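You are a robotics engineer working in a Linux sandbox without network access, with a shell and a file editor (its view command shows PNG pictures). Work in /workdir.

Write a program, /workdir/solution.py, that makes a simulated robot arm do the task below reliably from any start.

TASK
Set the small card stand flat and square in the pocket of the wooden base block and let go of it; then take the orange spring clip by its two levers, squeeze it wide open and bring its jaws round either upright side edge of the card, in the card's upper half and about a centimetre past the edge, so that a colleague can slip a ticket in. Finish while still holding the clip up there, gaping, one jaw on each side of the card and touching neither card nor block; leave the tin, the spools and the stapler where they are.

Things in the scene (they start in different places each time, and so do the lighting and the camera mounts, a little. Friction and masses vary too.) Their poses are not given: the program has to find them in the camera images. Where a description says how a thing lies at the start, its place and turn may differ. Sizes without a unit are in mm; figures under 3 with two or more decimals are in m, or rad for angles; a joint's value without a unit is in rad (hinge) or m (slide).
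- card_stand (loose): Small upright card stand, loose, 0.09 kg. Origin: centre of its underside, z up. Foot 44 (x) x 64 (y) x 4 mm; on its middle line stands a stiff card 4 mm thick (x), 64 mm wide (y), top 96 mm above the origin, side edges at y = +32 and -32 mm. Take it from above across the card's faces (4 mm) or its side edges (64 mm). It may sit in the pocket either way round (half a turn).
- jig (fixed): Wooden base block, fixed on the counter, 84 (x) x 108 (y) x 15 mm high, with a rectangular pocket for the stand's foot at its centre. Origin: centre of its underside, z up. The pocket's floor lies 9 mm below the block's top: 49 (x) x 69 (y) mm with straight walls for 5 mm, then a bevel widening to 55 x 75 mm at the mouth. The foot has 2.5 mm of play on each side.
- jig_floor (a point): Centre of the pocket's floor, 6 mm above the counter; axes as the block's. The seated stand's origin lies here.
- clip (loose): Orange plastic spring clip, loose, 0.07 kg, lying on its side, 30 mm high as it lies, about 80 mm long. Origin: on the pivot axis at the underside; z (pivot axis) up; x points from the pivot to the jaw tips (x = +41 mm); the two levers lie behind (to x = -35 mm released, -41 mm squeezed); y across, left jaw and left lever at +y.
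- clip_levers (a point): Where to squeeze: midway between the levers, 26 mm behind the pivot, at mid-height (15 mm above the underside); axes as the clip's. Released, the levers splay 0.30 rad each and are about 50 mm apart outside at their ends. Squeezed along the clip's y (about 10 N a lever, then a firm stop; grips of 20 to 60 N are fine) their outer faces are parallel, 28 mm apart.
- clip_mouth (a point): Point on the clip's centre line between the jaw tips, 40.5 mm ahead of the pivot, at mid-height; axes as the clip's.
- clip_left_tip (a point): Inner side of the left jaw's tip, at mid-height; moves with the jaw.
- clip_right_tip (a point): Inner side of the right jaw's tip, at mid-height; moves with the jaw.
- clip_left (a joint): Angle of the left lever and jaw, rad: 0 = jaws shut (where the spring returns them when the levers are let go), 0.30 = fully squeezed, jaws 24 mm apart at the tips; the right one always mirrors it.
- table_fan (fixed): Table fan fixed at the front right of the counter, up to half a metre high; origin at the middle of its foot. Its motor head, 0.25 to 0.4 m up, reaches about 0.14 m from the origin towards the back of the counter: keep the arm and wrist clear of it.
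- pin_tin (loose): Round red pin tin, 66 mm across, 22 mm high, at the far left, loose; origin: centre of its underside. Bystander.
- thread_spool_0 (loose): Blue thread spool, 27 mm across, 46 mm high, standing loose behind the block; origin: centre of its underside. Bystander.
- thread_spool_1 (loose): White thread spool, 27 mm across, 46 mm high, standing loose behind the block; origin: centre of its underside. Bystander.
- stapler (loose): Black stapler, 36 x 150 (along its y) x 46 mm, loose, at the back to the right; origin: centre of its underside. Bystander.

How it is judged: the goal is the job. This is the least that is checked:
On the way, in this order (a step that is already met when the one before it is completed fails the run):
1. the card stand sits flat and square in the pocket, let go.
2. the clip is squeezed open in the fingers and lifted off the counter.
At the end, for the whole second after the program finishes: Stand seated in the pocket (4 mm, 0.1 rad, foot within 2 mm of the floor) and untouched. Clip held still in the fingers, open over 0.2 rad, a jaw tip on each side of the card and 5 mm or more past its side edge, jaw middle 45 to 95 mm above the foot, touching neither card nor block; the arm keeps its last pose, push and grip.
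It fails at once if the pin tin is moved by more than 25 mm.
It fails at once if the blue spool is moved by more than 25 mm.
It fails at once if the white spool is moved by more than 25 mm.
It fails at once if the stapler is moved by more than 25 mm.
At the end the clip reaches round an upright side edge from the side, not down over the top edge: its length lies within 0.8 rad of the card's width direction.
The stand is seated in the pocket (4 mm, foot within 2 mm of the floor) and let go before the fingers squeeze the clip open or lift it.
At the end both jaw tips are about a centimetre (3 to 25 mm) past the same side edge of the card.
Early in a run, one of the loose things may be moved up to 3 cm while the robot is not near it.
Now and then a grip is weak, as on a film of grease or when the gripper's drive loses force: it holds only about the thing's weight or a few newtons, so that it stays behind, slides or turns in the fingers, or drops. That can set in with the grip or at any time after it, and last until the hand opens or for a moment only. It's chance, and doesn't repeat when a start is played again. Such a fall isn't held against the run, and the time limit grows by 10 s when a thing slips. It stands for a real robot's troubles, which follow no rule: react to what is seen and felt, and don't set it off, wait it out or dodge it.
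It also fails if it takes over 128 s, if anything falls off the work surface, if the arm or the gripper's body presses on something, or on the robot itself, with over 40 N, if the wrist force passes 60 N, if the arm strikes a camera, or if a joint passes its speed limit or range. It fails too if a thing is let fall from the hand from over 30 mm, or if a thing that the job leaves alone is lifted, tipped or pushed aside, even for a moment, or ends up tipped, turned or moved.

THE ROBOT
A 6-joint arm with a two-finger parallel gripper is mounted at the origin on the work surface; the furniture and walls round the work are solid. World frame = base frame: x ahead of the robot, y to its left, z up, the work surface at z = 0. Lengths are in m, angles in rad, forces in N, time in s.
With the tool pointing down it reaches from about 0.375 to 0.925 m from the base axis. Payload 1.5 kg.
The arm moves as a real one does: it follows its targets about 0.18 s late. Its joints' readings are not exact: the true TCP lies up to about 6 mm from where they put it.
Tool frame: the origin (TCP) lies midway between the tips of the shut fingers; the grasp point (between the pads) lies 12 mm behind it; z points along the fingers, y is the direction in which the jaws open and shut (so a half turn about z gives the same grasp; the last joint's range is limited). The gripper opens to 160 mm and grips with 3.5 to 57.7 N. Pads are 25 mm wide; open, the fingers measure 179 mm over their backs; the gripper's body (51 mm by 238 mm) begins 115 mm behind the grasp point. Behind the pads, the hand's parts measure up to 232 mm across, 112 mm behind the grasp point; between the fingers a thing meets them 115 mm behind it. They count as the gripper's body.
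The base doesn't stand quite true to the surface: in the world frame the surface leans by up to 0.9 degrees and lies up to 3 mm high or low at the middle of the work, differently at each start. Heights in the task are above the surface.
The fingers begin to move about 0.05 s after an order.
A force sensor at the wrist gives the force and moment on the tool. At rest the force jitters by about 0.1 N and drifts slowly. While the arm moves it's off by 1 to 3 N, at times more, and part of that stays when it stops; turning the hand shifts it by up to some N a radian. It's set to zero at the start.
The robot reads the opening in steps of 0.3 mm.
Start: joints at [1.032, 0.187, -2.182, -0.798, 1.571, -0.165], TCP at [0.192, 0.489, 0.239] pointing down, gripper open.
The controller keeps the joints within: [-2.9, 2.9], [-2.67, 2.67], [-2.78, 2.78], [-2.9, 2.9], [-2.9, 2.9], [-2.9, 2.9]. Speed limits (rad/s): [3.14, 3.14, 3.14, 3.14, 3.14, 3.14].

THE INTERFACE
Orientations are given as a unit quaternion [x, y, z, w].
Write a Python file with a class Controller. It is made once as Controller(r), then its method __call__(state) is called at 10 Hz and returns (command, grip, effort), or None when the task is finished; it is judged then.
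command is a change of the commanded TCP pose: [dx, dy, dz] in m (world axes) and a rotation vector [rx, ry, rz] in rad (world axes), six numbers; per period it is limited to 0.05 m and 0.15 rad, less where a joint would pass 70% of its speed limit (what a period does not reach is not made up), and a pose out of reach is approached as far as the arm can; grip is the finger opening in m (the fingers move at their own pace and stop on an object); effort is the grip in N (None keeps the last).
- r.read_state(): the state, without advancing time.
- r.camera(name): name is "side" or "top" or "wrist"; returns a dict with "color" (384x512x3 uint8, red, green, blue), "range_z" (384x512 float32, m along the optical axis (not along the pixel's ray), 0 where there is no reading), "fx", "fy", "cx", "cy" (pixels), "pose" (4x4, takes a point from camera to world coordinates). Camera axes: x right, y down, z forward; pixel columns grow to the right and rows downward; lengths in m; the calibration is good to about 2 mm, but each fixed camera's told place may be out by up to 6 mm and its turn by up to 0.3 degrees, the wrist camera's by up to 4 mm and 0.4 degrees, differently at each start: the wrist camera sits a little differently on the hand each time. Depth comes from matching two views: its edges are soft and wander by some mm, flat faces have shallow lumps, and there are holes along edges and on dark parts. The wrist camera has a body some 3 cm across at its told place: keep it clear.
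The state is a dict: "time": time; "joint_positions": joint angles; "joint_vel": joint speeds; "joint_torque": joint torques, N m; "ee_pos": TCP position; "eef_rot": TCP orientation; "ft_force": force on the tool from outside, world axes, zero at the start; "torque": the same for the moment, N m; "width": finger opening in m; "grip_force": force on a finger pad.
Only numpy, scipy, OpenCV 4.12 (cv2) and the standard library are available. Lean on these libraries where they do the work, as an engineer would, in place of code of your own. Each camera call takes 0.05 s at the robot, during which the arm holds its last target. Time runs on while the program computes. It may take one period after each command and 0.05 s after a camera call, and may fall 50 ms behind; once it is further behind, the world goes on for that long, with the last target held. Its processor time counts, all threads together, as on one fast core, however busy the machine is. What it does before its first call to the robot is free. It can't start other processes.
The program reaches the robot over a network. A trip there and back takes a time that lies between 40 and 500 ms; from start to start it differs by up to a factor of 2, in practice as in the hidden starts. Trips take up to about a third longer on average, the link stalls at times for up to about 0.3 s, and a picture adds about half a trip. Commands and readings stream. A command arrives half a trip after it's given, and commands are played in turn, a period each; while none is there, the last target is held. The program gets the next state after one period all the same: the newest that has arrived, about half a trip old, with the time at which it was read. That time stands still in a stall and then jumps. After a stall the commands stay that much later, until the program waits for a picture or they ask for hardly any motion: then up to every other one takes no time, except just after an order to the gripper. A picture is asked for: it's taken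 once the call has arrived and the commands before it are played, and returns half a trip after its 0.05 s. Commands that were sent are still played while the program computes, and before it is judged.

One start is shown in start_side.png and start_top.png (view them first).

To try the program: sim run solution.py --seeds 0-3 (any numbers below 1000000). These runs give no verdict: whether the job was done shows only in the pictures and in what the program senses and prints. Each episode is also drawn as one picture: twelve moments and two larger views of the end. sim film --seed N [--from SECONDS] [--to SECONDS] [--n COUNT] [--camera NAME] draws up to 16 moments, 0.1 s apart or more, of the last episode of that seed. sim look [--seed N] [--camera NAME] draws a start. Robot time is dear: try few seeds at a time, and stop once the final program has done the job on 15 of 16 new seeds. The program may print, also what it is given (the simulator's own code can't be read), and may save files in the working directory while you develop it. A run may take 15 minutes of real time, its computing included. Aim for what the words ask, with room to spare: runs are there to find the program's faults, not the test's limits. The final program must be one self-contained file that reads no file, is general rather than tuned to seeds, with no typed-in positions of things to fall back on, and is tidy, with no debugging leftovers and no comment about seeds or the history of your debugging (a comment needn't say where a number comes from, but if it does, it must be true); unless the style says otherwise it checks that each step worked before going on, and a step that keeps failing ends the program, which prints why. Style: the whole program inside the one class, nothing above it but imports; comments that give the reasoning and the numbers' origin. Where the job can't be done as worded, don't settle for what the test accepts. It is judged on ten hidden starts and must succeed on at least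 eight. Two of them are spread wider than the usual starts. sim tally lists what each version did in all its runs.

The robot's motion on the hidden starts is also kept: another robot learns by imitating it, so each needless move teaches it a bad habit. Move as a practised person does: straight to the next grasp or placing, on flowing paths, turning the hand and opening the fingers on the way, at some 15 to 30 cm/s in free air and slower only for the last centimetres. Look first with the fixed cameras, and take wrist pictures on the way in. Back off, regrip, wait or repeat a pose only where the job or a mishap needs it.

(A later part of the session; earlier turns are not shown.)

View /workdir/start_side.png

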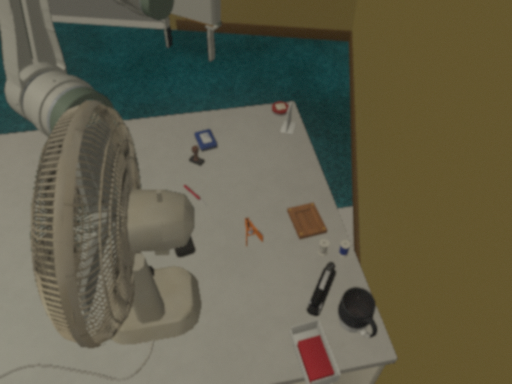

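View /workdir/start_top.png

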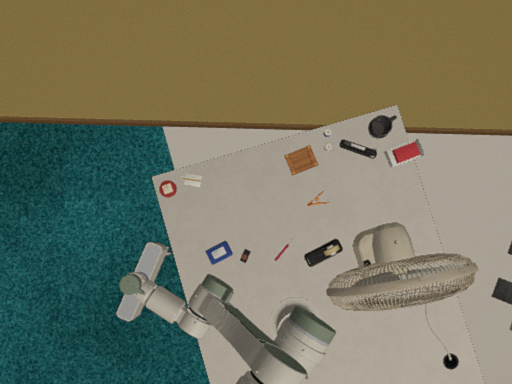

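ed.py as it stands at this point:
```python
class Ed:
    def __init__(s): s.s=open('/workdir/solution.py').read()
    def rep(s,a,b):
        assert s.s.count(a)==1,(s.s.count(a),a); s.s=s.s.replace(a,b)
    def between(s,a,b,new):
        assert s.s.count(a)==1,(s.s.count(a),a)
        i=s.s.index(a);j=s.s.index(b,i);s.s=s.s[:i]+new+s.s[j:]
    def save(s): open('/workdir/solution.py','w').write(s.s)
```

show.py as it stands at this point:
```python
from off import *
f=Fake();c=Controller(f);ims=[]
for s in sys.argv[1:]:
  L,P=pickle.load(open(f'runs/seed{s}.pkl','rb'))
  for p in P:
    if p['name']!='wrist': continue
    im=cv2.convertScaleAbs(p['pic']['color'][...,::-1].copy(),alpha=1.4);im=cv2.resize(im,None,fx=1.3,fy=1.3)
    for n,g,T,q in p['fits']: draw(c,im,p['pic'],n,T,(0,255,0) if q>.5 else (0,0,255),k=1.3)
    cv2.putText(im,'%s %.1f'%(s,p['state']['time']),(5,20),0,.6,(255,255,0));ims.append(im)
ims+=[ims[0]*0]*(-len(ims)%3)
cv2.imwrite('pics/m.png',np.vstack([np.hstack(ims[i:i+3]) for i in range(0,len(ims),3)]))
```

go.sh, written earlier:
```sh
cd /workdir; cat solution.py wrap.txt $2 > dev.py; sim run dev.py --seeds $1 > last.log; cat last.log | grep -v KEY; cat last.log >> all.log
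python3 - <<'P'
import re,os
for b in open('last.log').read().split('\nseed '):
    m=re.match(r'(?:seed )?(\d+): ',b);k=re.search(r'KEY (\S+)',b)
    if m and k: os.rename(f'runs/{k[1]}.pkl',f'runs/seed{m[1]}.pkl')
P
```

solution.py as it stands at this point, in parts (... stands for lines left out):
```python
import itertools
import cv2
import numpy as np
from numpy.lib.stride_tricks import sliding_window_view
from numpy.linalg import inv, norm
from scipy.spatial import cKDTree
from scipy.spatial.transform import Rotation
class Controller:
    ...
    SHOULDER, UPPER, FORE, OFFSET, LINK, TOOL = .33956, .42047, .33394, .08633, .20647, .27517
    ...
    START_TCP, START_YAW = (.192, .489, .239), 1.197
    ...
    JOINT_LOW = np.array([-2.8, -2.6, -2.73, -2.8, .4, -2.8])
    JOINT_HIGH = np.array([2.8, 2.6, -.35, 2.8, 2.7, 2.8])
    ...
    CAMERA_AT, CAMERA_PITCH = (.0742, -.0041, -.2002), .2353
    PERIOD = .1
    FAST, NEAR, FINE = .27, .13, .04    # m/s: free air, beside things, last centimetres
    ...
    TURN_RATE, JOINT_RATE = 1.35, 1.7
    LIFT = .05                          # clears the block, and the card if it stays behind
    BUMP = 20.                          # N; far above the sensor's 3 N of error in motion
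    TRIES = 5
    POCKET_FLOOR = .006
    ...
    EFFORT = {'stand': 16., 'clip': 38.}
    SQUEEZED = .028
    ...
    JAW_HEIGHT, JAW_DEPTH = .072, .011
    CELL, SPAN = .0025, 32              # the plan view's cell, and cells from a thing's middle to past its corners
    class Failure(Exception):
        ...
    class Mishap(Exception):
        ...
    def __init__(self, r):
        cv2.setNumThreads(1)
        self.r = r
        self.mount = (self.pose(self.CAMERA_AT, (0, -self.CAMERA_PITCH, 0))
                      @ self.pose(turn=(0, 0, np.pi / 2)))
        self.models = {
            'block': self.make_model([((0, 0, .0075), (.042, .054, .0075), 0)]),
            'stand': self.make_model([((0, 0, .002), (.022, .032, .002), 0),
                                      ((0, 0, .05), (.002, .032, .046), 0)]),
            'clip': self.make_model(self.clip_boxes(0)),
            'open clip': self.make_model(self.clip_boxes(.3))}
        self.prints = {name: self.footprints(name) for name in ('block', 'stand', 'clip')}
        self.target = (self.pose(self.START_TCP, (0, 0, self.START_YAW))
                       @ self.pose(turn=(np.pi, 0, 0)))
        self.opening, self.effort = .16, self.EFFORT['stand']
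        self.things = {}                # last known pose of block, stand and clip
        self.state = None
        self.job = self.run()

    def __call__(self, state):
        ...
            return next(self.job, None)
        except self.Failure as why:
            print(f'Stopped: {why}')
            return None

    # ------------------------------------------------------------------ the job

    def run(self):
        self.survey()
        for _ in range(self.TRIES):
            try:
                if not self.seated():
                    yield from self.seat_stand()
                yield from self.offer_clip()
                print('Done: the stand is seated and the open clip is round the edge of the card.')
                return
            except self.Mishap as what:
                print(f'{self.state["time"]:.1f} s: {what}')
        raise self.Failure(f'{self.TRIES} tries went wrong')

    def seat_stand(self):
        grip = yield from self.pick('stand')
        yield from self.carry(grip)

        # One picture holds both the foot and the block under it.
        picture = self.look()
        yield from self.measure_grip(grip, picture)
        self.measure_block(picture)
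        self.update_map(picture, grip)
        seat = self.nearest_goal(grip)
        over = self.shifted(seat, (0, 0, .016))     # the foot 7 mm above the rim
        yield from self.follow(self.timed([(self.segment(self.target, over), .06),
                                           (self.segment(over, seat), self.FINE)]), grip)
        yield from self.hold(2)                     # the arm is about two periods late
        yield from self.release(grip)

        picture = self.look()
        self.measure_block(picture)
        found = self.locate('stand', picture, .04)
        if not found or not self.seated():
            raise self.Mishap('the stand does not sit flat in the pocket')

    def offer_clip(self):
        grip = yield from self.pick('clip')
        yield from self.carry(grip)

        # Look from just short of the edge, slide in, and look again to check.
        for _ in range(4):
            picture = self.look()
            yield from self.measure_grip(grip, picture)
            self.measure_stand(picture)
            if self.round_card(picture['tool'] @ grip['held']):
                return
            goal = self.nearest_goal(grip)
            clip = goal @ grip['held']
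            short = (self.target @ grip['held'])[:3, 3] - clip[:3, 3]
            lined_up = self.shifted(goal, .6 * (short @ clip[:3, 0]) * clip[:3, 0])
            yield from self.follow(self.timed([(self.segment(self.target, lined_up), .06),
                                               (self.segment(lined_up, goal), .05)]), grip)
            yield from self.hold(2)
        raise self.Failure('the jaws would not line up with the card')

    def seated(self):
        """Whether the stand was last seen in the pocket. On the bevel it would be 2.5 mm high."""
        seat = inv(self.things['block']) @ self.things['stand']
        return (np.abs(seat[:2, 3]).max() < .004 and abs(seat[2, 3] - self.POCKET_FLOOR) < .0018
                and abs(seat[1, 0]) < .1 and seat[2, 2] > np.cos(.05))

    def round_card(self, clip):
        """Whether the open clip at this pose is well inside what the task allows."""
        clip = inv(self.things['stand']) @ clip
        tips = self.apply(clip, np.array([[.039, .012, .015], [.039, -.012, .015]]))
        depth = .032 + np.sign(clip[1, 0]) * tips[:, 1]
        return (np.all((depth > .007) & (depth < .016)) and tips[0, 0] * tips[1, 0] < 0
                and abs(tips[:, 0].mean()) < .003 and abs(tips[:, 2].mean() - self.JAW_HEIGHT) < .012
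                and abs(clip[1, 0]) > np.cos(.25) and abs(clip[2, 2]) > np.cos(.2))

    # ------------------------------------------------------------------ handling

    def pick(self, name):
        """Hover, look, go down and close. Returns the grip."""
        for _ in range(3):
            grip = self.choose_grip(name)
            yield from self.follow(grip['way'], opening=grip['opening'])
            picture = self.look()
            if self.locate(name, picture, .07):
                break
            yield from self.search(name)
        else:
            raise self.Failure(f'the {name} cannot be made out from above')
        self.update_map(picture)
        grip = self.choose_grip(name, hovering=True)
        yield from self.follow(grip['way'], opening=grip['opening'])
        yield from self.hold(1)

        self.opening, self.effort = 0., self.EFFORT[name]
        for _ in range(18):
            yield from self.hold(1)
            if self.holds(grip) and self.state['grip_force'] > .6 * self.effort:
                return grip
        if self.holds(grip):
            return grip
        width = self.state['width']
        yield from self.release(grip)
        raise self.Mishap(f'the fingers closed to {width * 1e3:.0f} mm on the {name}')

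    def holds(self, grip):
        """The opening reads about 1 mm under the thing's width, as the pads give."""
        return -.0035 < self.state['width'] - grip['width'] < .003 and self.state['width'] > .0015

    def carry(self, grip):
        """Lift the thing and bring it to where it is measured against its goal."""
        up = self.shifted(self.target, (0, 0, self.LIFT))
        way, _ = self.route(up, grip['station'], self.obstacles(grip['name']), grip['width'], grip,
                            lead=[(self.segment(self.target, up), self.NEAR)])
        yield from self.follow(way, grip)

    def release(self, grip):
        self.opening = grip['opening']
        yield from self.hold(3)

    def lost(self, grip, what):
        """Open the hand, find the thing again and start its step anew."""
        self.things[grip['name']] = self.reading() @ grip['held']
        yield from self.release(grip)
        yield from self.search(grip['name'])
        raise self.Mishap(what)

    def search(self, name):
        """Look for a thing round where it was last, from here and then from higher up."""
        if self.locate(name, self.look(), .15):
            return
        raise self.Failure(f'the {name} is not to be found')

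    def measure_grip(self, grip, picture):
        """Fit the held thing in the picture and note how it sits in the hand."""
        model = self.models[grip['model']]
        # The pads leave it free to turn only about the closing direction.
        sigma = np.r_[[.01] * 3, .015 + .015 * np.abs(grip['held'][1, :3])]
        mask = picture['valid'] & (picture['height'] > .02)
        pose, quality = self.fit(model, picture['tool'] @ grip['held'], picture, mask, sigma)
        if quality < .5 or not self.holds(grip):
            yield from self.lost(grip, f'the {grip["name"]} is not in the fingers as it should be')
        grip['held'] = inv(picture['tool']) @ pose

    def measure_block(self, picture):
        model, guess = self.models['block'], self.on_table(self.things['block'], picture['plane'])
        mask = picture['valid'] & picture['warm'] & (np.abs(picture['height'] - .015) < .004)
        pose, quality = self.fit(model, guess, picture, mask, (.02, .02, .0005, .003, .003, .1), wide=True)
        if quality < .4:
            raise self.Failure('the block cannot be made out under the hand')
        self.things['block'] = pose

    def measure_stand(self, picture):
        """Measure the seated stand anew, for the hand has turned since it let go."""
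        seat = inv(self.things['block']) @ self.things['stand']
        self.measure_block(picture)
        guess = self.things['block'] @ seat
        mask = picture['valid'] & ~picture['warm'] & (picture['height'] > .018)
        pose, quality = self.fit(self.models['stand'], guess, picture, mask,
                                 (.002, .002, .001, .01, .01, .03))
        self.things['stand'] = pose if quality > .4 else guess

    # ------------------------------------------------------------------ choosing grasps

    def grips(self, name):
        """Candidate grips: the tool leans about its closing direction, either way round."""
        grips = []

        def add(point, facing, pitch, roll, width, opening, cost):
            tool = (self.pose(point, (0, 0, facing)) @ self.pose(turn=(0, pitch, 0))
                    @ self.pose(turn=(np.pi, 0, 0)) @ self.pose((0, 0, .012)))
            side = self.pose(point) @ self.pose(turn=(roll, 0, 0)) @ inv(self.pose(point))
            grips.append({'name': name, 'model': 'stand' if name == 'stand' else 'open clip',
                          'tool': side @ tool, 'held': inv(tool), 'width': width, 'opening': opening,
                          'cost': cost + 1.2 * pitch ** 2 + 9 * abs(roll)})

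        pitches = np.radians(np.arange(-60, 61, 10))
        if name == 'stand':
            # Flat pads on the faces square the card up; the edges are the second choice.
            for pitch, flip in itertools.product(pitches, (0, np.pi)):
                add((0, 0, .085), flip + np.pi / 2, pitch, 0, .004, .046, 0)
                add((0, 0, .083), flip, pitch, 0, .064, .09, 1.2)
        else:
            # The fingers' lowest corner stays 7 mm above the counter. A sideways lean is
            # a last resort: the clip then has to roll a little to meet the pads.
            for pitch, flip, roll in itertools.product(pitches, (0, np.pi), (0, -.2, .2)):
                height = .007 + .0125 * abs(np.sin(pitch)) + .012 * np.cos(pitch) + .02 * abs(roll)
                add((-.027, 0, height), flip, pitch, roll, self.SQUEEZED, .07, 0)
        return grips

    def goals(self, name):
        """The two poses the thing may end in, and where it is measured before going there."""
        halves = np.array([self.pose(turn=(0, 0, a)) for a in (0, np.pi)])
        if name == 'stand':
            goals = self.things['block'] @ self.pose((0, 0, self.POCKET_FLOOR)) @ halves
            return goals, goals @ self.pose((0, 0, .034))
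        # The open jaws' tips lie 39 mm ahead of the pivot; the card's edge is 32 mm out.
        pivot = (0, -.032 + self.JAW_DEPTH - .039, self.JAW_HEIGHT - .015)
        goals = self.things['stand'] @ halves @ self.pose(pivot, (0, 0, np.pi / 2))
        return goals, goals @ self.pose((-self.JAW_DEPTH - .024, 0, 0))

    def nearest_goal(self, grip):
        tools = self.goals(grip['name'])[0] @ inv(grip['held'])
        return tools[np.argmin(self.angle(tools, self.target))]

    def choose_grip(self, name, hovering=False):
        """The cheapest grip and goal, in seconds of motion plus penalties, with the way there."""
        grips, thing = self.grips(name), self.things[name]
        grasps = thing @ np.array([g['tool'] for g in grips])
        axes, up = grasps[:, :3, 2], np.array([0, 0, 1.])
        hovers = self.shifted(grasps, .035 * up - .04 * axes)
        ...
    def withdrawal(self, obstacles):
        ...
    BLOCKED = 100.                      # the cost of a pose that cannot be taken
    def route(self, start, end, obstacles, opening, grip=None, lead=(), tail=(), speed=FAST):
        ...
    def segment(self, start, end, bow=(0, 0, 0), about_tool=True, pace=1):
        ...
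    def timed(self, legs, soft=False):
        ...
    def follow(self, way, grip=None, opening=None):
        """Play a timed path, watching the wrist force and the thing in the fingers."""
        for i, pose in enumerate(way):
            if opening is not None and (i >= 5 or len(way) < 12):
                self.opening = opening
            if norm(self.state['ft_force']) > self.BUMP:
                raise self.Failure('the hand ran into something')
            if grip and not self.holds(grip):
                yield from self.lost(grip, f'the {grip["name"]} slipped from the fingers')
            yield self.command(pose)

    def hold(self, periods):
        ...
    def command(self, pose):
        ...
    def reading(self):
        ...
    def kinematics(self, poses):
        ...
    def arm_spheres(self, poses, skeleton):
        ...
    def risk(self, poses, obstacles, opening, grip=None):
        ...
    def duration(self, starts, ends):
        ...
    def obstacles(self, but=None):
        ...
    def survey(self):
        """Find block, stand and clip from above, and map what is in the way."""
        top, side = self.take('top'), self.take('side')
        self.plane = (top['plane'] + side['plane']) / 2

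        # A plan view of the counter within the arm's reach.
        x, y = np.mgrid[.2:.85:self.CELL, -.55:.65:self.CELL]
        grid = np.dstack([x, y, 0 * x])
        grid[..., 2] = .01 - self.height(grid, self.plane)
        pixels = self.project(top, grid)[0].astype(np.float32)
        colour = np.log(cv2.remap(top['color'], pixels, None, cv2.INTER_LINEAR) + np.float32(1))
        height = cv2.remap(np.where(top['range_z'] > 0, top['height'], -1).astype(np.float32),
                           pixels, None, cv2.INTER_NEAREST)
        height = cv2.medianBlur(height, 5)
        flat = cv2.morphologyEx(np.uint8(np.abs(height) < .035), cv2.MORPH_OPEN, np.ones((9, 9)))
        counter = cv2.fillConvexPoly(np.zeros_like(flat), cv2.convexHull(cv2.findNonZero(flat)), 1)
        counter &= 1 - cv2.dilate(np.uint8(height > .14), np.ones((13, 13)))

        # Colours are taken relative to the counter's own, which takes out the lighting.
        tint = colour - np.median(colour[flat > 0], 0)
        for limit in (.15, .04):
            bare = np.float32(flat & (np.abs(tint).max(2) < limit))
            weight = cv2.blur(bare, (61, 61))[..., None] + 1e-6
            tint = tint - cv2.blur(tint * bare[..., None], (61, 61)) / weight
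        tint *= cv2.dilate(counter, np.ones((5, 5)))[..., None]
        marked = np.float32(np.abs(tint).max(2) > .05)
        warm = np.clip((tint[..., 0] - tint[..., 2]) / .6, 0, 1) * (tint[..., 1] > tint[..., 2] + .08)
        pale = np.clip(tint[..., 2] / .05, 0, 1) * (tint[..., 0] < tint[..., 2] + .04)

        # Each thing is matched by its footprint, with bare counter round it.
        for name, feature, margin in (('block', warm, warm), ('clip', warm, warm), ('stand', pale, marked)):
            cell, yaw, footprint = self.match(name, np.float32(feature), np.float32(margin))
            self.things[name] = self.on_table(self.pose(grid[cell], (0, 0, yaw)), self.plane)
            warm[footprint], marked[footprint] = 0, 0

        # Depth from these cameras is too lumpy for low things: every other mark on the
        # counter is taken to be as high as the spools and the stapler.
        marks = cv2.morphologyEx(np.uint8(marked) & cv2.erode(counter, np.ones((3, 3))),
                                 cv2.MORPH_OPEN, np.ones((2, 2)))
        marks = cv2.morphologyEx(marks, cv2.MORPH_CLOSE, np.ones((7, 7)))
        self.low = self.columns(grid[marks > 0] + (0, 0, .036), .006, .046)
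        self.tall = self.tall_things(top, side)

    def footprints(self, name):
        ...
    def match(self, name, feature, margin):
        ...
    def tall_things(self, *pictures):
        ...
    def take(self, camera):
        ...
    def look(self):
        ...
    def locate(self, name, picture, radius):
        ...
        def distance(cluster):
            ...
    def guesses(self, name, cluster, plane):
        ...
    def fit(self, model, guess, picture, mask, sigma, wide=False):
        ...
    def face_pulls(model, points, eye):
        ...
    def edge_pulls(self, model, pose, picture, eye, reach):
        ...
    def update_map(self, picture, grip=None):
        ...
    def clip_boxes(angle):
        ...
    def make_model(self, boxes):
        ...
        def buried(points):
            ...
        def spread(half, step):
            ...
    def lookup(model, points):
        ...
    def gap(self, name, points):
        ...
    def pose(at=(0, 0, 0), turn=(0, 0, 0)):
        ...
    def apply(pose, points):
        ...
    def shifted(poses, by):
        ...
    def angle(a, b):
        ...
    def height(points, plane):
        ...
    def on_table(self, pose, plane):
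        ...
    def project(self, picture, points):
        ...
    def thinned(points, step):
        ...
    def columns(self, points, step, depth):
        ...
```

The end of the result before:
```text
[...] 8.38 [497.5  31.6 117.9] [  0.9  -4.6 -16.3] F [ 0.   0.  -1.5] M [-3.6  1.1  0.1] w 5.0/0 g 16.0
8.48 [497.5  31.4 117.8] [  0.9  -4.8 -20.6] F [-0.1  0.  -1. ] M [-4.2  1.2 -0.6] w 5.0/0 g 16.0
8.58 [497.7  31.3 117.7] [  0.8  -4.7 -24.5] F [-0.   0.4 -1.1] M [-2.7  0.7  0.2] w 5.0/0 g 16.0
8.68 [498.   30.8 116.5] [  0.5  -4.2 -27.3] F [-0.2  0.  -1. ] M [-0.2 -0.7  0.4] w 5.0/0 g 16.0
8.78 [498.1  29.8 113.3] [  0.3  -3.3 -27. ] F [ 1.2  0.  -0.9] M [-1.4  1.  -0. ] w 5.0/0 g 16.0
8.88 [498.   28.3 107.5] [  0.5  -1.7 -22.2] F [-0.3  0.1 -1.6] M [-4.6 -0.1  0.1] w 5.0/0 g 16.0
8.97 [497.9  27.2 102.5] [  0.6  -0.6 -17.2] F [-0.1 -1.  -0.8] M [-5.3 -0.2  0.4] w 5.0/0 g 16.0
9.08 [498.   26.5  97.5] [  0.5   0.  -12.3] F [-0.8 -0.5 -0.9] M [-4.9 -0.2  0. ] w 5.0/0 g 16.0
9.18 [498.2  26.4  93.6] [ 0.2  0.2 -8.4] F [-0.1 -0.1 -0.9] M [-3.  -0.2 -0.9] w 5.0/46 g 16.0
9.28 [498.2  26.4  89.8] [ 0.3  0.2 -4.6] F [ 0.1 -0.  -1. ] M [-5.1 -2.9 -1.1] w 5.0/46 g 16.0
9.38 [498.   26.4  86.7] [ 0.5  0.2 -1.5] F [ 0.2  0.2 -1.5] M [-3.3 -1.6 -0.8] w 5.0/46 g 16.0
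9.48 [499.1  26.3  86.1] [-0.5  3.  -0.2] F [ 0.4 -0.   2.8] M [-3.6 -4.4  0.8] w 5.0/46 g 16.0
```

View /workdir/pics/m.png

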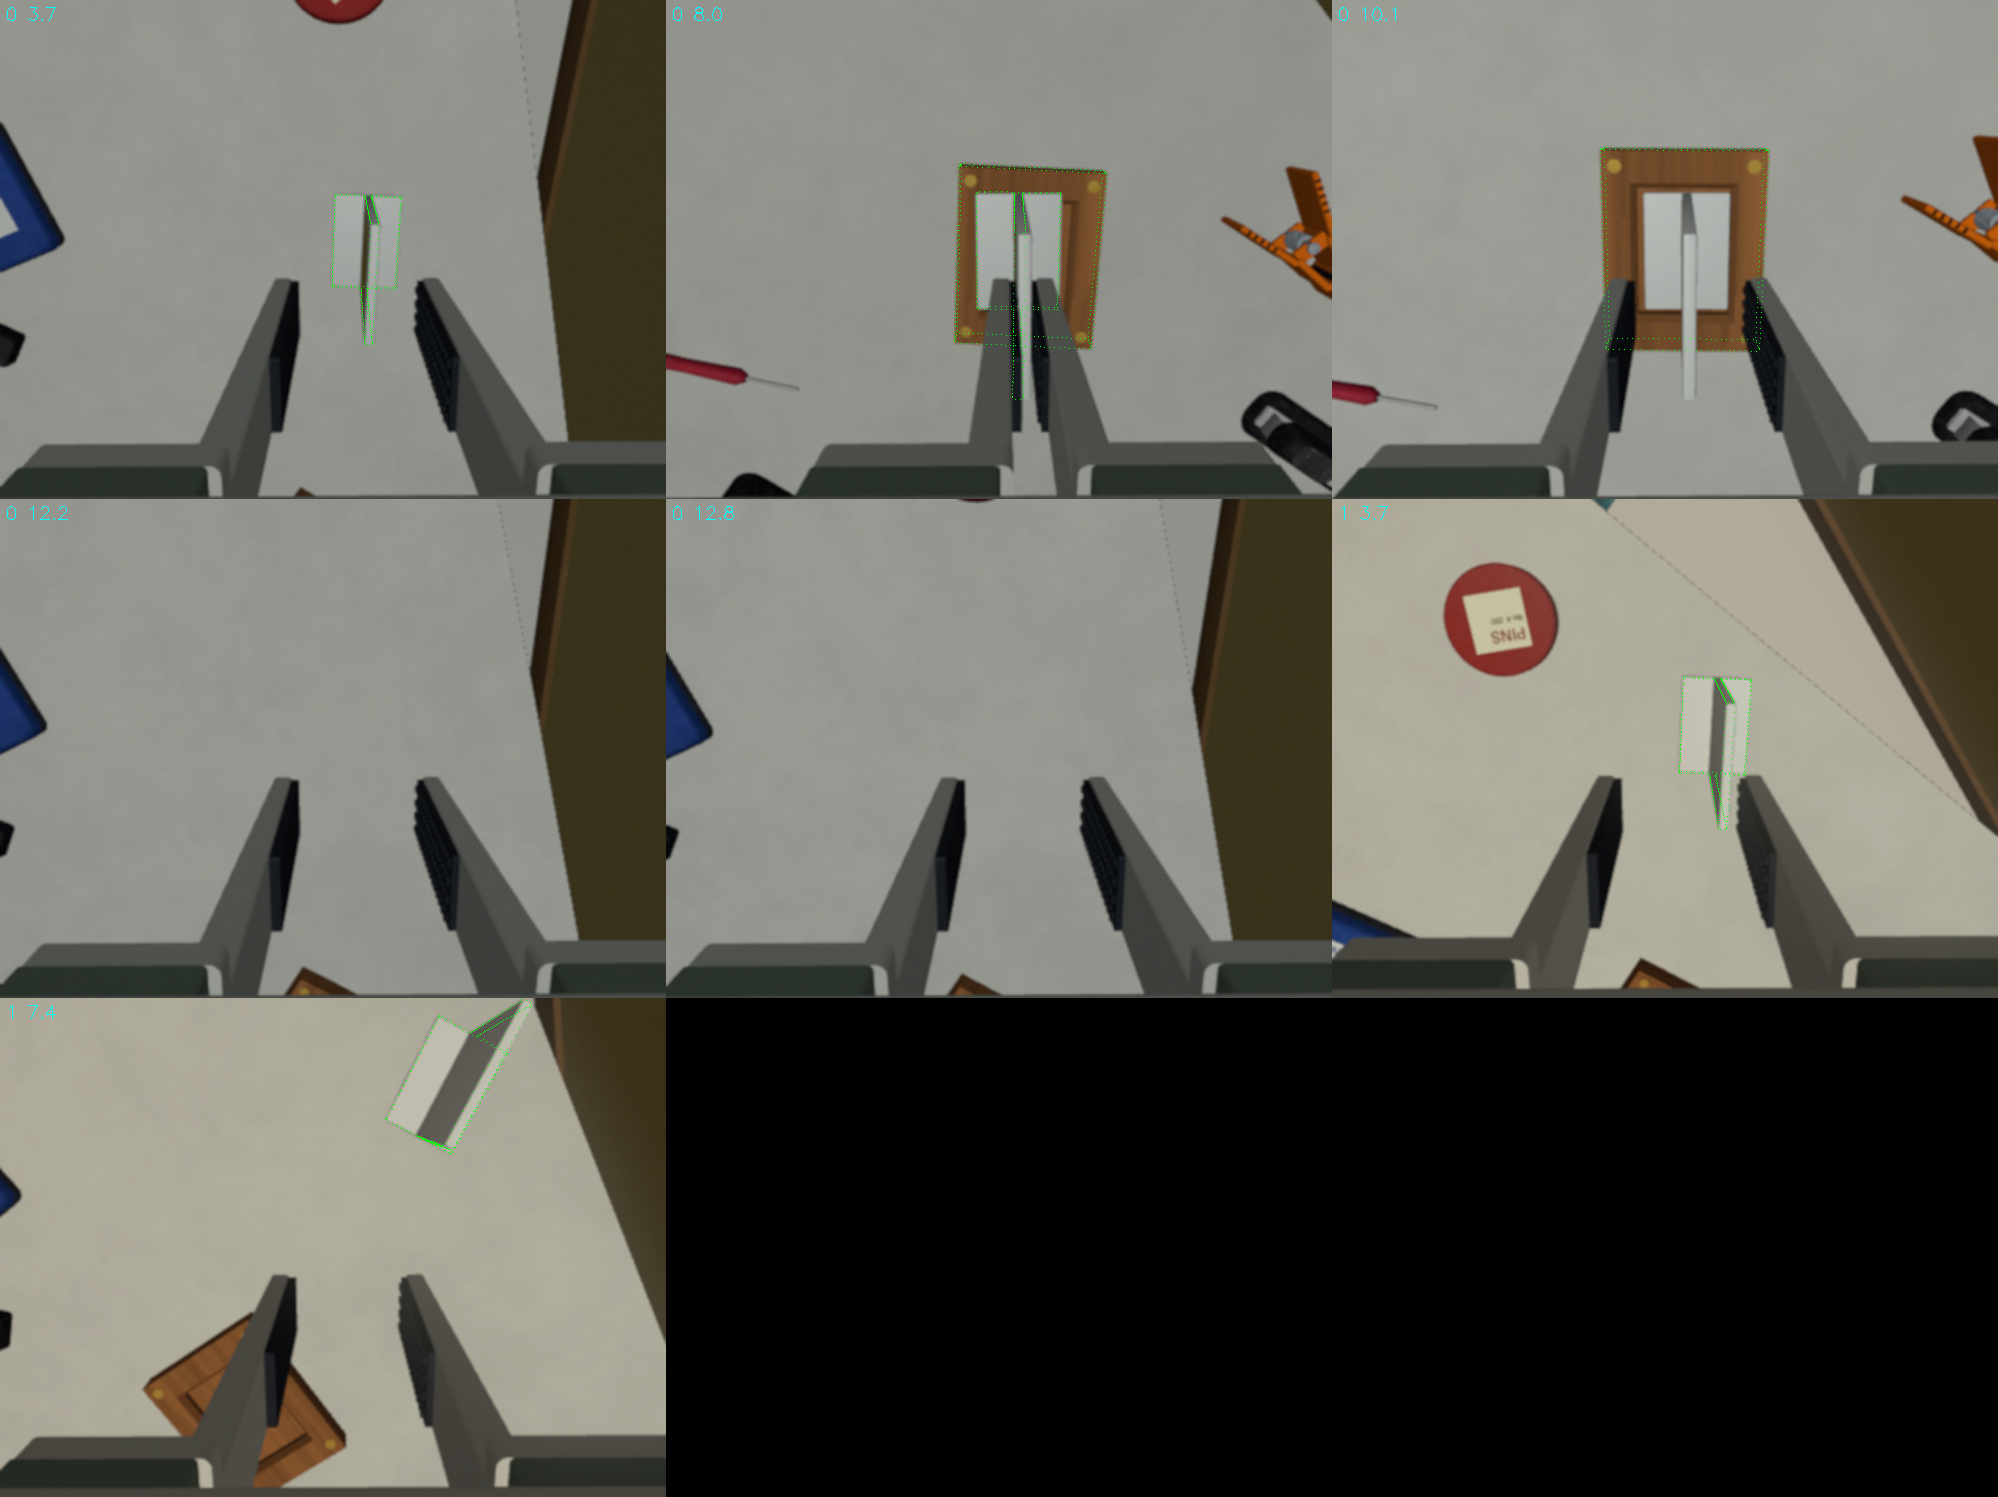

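```bash
cd /workdir; python3 - <<'E'
from ed import Ed
e=Ed()
e.between("    def run(self):","    def seated(self)",'''    def run(self):
        self.survey()
        for name in ('stand', 'clip'):
            self.tries[name] = 0
        while True:
            name, finish = ('clip', self.offer_clip) if self.seated() else ('stand', self.seat_stand)
            self.tries[name] += 1
            if self.tries[name] > self.TRIES:
                raise self.Failure(f'{self.TRIES} tries with the {name} went wrong')
            try:
                grip = yield from self.pick(name)
                yield from self.carry(grip)
                yield from finish(grip)
                if name == 'clip':
                    print('Done: the stand is seated and the open clip is round the edge of the card.')
                    return
            except self.Mishap as what:
                print(f'{self.state["time"]:.1f} s: {what}')
                if self.grip:
                    yield from self.recover(self.grip)

    def seat_stand(self, grip):
        # One picture holds both the foot and the block under it.
        picture = self.look()
        self.measure_grip(grip, picture)
        if not self.measure_block(picture):
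            raise self.Mishap('the block cannot be made out under the stand')
        self.update_map(picture, grip)
        seat = self.nearest_goal(grip)
        over = self.shifted(seat, (0, 0, .016))     # the foot 7 mm above the rim
        yield from self.follow(self.timed([(self.segment(self.target, over), .06),
                                           (self.segment(over, seat), self.FINE)]), grip)
        yield from self.hold(2)                     # the arm is about two periods late
        yield from self.release(grip)

        picture = self.look()
        self.measure_block(picture)
        if not self.locate('stand', picture, .05):
            yield from self.search('stand')
        if not self.seated():
            raise self.Mishap('the stand does not sit flat in the pocket')

    def offer_clip(self, grip):
        """Look from just short of the edge, slide in, and look again to check."""
        for _ in range(5):
            picture = self.look()
            if self.state['width'] > self.SQUEEZED + .003 and self.round_card(picture['tool'] @ grip['held']):
                # The grip has given and the jaws have shut on the card, which now bears the clip.
                yield from self.release(grip)
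                yield from self.close(grip)
                picture = self.look()
            moved = self.measure_grip(grip, picture)
            self.measure_stand(picture)
            if not self.seated():
                raise self.Mishap('the stand has come out of the pocket')
            if self.round_card(picture['tool'] @ grip['held']):
                if moved < .003:                    # else it may still be creeping in the fingers
                    return
                continue
            goal = self.nearest_goal(grip)
            clip = goal @ grip['held']
            short = (self.target @ grip['held'])[:3, 3] - clip[:3, 3]
            lined_up = self.shifted(goal, .6 * (short @ clip[:3, 0]) * clip[:3, 0])
            yield from self.follow(self.timed([(self.segment(self.target, lined_up), .06),
                                               (self.segment(lined_up, goal), .05)]), grip)
            yield from self.hold(2)
        raise self.Mishap('the jaws would not stay lined up with the card')

''')
e.rep("        for name in ('stand', 'clip'):\n            self.tries[name] = 0\n","        tries = {'stand': 0, 'clip': 0}\n")
e.s=e.s.replace("self.tries[name]","tries[name]")
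e.rep("        self.state = None\n","        self.grip = None                # how the thing in the fingers is held, if there is one\n        self.state = None\n")
e.between("    def pick(self, name):","    def measure_stand",'''    def pick(self, name):
        """Hover, look, go down and close. Returns the grip."""
        grip = self.choose_grip(name)
        yield from self.follow(grip['way'], opening=grip['opening'])
        picture = self.look()
        if not self.locate(name, picture, .07):
            yield from self.search(name)
            raise self.Mishap(f'the {name} was not where it had been seen')
        self.update_map(picture)
        grip = self.choose_grip(name, hovering=True)
        yield from self.follow(grip['way'], opening=grip['opening'])
        yield from self.hold(1)
        yield from self.close(grip)
        return grip

    def close(self, grip):
        self.grip, self.opening, self.effort = grip, 0., self.EFFORT[grip['name']]
        for _ in range(15):                         # the slowest link plus the fingers' travel
            yield from self.hold(1)
            if self.holds(grip):
                return
        raise self.Mishap(f'the fingers closed to {self.state["width"] * 1e3:.0f} mm on the {grip["name"]}')

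    def holds(self, grip):
        """Whether the fingers press on something of the right width."""
        return (abs(self.state['width'] - grip['width']) < .003
                and self.state['grip_force'] > .2 * self.effort)

    def carry(self, grip):
        """Lift the thing and bring it to where it is measured against its goal."""
        up = self.shifted(self.target, (0, 0, self.LIFT))
        way, _ = self.route(up, grip['station'], self.obstacles(grip['name']), grip['width'], grip,
                            lead=[(self.segment(self.target, up), self.NEAR)])
        yield from self.follow(way, grip)

    def release(self, grip):
        self.things[grip['name']] = self.target @ grip['held']
        self.grip, self.opening = None, grip['opening']
        yield from self.hold(3)

    def recover(self, grip):
        """After a failed grip: set down whatever is still in the fingers, open, and find the thing."""
        name, slipped = grip['name'], self.reading() @ grip['held']
        self.look()                                 # returns once the commands sent have been played
        if self.state['width'] > max(.002, grip['width'] - .008):
            yield from self.set_down(grip)
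            yield from self.release(grip)
        else:
            yield from self.release(grip)
            self.things[name] = self.on_table(slipped, self.plane)
        yield from self.search(name)

    def set_down(self, grip):
        """Lower the thing onto the nearest bit of counter with room to grasp it again."""
        thing, start, lead = self.target @ grip['held'], self.target, []
        if self.height(thing[:3, 3], self.plane) < .01:
            return
        obstacles = self.obstacles(grip['name'])
        if grip['name'] == 'clip' and self.gap('stand', self.apply(thing, np.array([.04, 0, .015]))) < .015:
            start = self.shifted(start, -.035 * thing[:3, 0])
            lead = [(self.segment(self.target, start), self.NEAR)]
        shifts = np.array(list(itertools.product(np.linspace(-.15, .15, 11), repeat=2)))
        spots = np.array([self.on_table(self.shifted(thing, (*shift, 0)), self.plane) for shift in shifts])
        inside = np.array([cv2.pointPolygonTest(self.outline, tuple(spot[:2, 3]), True) for spot in spots])
        spots = spots @ inv(grip['held'])
        cost = (self.duration(start, spots) + self.risk(spots, obstacles, grip['opening'] + .02, grip)
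                + self.BLOCKED * (inside < .06))
        if cost.min() > self.BLOCKED:
            raise self.Failure(f'there is no room to set the {grip["name"]} down')
        spot = self.shifted(spots[cost.argmin()], (0, 0, .002))
        above = self.shifted(spot, (0, 0, .035))
        yield from self.follow(self.route(start, above, obstacles, self.state['width'], grip, lead)[0])
        # It may hang lower than it did; in a light grip it gives way when it meets the counter.
        self.effort = self.EFFORT[grip['name']] / 3
        yield from self.follow(self.timed([(self.segment(above, spot), .06)]))
        yield from self.hold(2)

    def search(self, name):
        """Look for a thing round where it was last: from here, then from higher up."""
        for height in (None, .15, .21):
            if height:
                yield from self.overlook(self.things[name][:3, 3], height)
            picture = self.look()
            if self.locate(name, picture, .25):
                self.update_map(picture)
                return
        raise self.Failure(f'the {name} is not to be found')

    def overlook(self, place, height):
        """Go to a pose from which the wrist camera has a free view of a place."""
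        # The camera is on the tool's +x side, so the place lies ahead of the fingers.
        leans = [(0, 0, 0), (-.35, 0, 0), (0, .35, 0), (-.5, .5, 0)]
        views = np.array([self.pose((*place[:2], 0), lean) @ self.pose((0, 0, height), (0, 0, yaw))
                          @ self.pose((-.04, 0, 0), (np.pi, 0, 0))
                          for lean in leans for yaw in np.linspace(-np.pi, np.pi, 12, endpoint=False)])
        obstacles = self.obstacles()
        start, lead = self.withdrawal(obstacles)
        cost = self.duration(start, views) + self.risk(views, obstacles, .1)
        for i in np.argsort(cost)[:5]:
            way, extra = self.route(start, views[i], obstacles, .1, lead=lead)
            if cost[i] + extra < self.BLOCKED:
                yield from self.follow(way, opening=.1)
                return

    def measure_grip(self, grip, picture):
        """Fit the held thing in the picture, note how it sits and return how far it has moved."""
        # The pads leave it free to turn only about the closing direction.
        sigma = np.r_[[.01] * 3, .015 + .015 * np.abs(grip['held'][1, :3])]
        mask = picture['valid'] & (picture['height'] > .018)
        pose, quality = self.fit(self.models[grip['model']], picture['tool'] @ grip['held'], picture, mask, sigma)
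        held = inv(picture['tool']) @ pose
        corners = self.models[grip['model']]['sparse']
        moved = norm(self.apply(held, corners) - self.apply(grip['held'], corners), axis=1).mean()
        if quality < .45 or moved > .015 or not self.holds(grip):
            raise self.Mishap(f'the {grip["name"]} has shifted in the fingers')
        grip['held'] = held
        return moved

    def measure_block(self, picture):
        """Refine the block's pose. Returns whether enough of it was seen."""
        model, guess = self.models['block'], self.on_table(self.things['block'], picture['plane'])
        mask = picture['valid'] & picture['warm'] & (np.abs(picture['height'] - .015) < .004)
        pose, quality = self.fit(model, guess, picture, mask, (.02, .02, .0005, .003, .003, .1), wide=True)
        if quality > .5:
            self.things['block'] = pose
        return quality > .5

''')
e.rep('''        self.things['stand'] = pose if quality > .4 else guess
''','''        self.things['stand'] = pose if quality > .5 else guess
        if quality <= .5:               # hidden by the hand, or knocked out of place
            self.locate('stand', picture, .1)
''')
e.rep('''                raise self.Failure('the hand ran into something')
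            if grip and not self.holds(grip):
                yield from self.lost(grip, f'the {grip["name"]} slipped from the fingers')
''','''                # Back along the way it came, to a little before where the force was felt.
                felt = norm(way[:i + 1, :3, 3] - self.state['ee_pos'], axis=1).argmin()
                for back in way[max(0, felt - 3):i][::-1]:
                    yield self.command(back)
                self.look()
                if norm(self.state['ft_force']) > self.BUMP:
                    raise self.Failure('the hand is stuck against something')
                raise self.Mishap('the hand ran into something')
            if grip and not self.holds(grip):
                raise self.Mishap(f'the grip on the {grip["name"]} has given')
''')
e.rep("        counter = cv2.fillConvexPoly(np.zeros_like(flat), cv2.convexHull(cv2.findNonZero(flat)), 1)\n",
"""        hull = cv2.convexHull(cv2.findNonZero(flat))[:, 0]
        self.outline = np.float32(grid[hull[:, 1], hull[:, 0], :2])
        counter = cv2.fillConvexPoly(np.zeros_like(flat), hull, 1)
""")
e.save()
E
bash go.sh 0-1; python3 show.py 0 1
```

View /workdir/pics/m.png

```text
seed 0: ran (39.18 s, 1.26 s of it while the program computed)
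  peaks (forces smoothed over 0.04 s; joint_speed as a share of its limit): {'wrist_N': 5.96, 'joint_speed': 0.43}
  printed:
      grip stand at [0.512 0.302 0.008] w4 lean 1 az -77 n=19 cpu 0.15
      3.7 fit stand q=0.94 d=[-0.2  9.8 -0.6] rot=[-0.5 -0.2 -5.5]
      grip stand at [0.515 0.296 0.01 ] w4 lean 1 az -110 n=10 cpu 0.14
      8.0 fit stand q=0.83 d=[0.2 1.3 0.4] rot=[ 0.1 -0.  -0.3]
      8.0 fit block q=0.99 d=[-2.9  3.1 -0.4] rot=[ 0.  -0.  -1.6]
      10.0 fit block q=1.00 d=[ 0.1 -0.1 -0.3] rot=[ 0.1 -0.   0. ]
      10.0 fit stand q=0.94 d=[ 1.  -8.   6.2] rot=[0.2 0.1 2.9]
      grip clip at [ 0.648 -0.025  0.004] w28 lean 1 az -77 n=26 cpu 0.14
      13.3 fit clip q=0.94 d=[-1.3 -0.6 -1.2] rot=[-0.4  1.  -4.2]
      grip clip at [ 0.645 -0.023  0.008] w28 lean 1 az -145 n=10 cpu 0.15
      17.5 fit open clip q=0.69 d=[ 5.2 -0.7 -0.5] rot=[0.6 2.1 0.5]
      17.5 fit block q=0.62 d=[-3.9 -4.1 -0.1] rot=[-0.  0. -0.]
      17.5 fit stand q=0.86 d=[ 4.8 -0.6  0.2] rot=[-0.3  0.1 -0.4]
      19.0 fit open clip q=0.66 d=[-0.2  0.   0.2] rot=[0.1 1.  0.1]
      19.0 fit block q=1.00 d=[ 5.5 -0.2 -0.4] rot=[0.  0.  0.1]
      19.0 fit stand q=0.99 d=[-4.8  0.1  1.1] rot=[ 0.1 -0.4  0.1]
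    19.0 s: the stand has come out of the pocket
      22.4 fit clip q=0.88 d=[-0.  -1.5 -1. ] rot=[-2.1  0.3  2.5]
      grip stand at [0.501 0.033 0.014] w4 lean 1 az -141 n=15 cpu 0.14
      24.6 fit stand q=0.97 d=[3.  3.2 6.3] rot=[0.1 0.2 2.7]
      grip stand at [0.502 0.031 0.013] w4 lean 1 az -176 n=10 cpu 0.17
      28.2 fit stand q=0.86 d=[ 0.2 -0.1  0. ] rot=[-0.1  0.3 -0.4]
      28.2 fit block q=1.00 d=[-0.4  0.3 -0.3] rot=[-0.   0.  -0.1]
      30.1 fit block q=1.00 d=[ 0.3  0.1 -0.3] rot=[-0.1  0.  -0. ]
      30.1 fit stand q=0.84 d=[ 0.6 18.4  6.4] rot=[-0.2  0.2  2.7]
      grip clip at [0.561 0.151 0.009] w28 lean 11 az -120 n=14 cpu 0.18
      32.4 fit clip q=0.92 d=[-1.4 -0.2 -1.2] rot=[-0.   1.9  2.4]
      grip clip at [0.562 0.151 0.009] w28 lean 11 az -120 n=10 cpu 0.14
      35.9 fit open clip q=0.64 d=[ 6.1 -0.9 -0.9] rot=[0.3 1.3 0. ]
      35.9 fit block q=1.00 d=[ 0.3  0.4 -0.3] rot=[0. 0. 0.]
      35.9 fit stand q=0.93 d=[0.4 0.  0.3] rot=[ 0.1 -0.2 -0.1]
      37.6 fit open clip q=0.59 d=[ 0.1 -0.   0.4] rot=[0.  0.2 0. ]
      37.6 fit block q=1.00 d=[-0.1 -0.1 -0.5] rot=[ 0.  0. -0.]
      37.6 fit stand q=0.93 d=[-0.2  0.2  0.7] rot=[-0.3  0.  -0.1]
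    Done: the stand is seated and the open clip is round the edge of the card.
      seat [-0.7 -0.1  7.6] 0.006
seed 1: ran (39.66 s, 1.47 s of it while the program computed)
  peaks (forces smoothed over 0.04 s; joint_speed as a share of its limit): {'wrist_N': 8.75, 'joint_speed': 0.48}
  printed:
      grip stand at [ 0.565  0.308 -0.004] w4 lean 1 az 0 n=20 cpu 0.14
      3.7 fit stand q=0.97 d=[-0.7 -5.3 -1.8] rot=[0.6 0.3 4.3]
      grip stand at [0.571 0.298 0.005] w4 lean 0 az -2 n=9 cpu 0.16
    6.4 s: the grip on the stand has given
      7.8 fit stand q=0.92 d=[-0.4  1.6 -1.3] rot=[-0.3  0.3  4.4]
      grip stand at [0.569 0.299 0.005] w4 lean 0 az 10 n=8 cpu 0.16
      9.2 fit stand q=0.93 d=[ 0.2 -5.7 -1.3] rot=[0.6 0.1 4.7]
      grip stand at [0.568 0.299 0.005] w4 lean 0 az 2 n=10 cpu 0.14
    12.1 s: the grip on the stand has given
      13.5 fit stand q=0.99 d=[ 0.1  2.3 -1.9] rot=[ 0.1  0.3 -5.1]
      grip stand at [0.565 0.299 0.005] w4 lean 0 az 12 n=8 cpu 0.15
      14.9 fit stand q=0.95 d=[-0.5 -7.7 -1.4] rot=[0.5 0.1 5.2]
      grip stand at [0.564 0.3   0.005] w4 lean 0 az 0 n=10 cpu 0.19
      19.2 fit stand q=1.00 d=[ 2.8 -1.1  0.4] rot=[ 0.2 -0.1 -0.1]
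      19.2 fit block q=0.89 d=[  0.8 -14.7  -0.6] rot=[ 0.  -0.  -0.7]
      21.2 fit block q=1.00 d=[-0.1  0.2 -0.5] rot=[-0.1  0.   0. ]
      21.2 fit stand q=1.00 d=[1.  1.8 6.1] rot=[-0.3  0.   5.8]
      grip clip at [ 0.535 -0.22  -0.004] w28 lean 32 az 100 n=23 cpu 0.16
      24.2 fit clip q=0.89 d=[-3.6 -0.4 -1.4] rot=[ 1.3 -0.7 -0.2]
      grip clip at [ 0.539 -0.232  0.007] w28 lean 32 az 100 n=9 cpu 0.20
      28.6 fit open clip q=0.32 d=[ 7.3 -0.7  2.1] rot=[-0.1 -1.6 -1.2]
    28.6 s: the clip has shifted in the fingers
      31.5 fit clip q=0.81 d=[-4.  -0.5 -1.2] rot=[-0.  -0.4  4.4]
      grip clip at [ 0.461 -0.006  0.006] w28 lean 30 az 114 n=9 cpu 0.12
      33.1 fit clip q=0.86 d=[-2.8 -1.1 -1.4] rot=[ 0.  -0.4  4.3]
      grip clip at [ 0.461 -0.006  0.006] w28 lean 30 az 114 n=10 cpu 0.11
      36.5 fit open clip q=0.58 d=[ 5.6  0.8 -0.8] rot=[-0.3  1.5 -2. ]
      36.5 fit block q=1.00 d=[-0.3  1.5 -0.1] rot=[0. 0. 0.]
      36.5 fit stand q=0.90 d=[-0.1  0.4 -0.3] rot=[ 0.  -0.1  0.4]
      38.1 fit open clip q=0.65 d=[ 0.   0.  -0.3] rot=[-0.3 -0.2 -0.4]
      38.1 fit block q=1.00 d=[ 0.1 -0.2 -0.6] rot=[ 0.  0. -0.]
      38.1 fit stand q=0.93 d=[0.2 0.3 0.8] rot=[-0.1 -0.  -0.5]
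    Done: the stand is seated and the open clip is round the edge of the card.
      seat [ 1.1 -0.4  7. ] 0.002
seed 0 drawn, picture: /workdir/pics/film_28_0.png
seed 1 drawn, picture: /workdir/pics/film_28_1.png
2 run
```

```text
read_image /workdir/pics/m.png failed: ret.returncode=1, ret.stderr=b'convert: the picture is 1998x4990 pixels; each side may be at most 4096\n'
```

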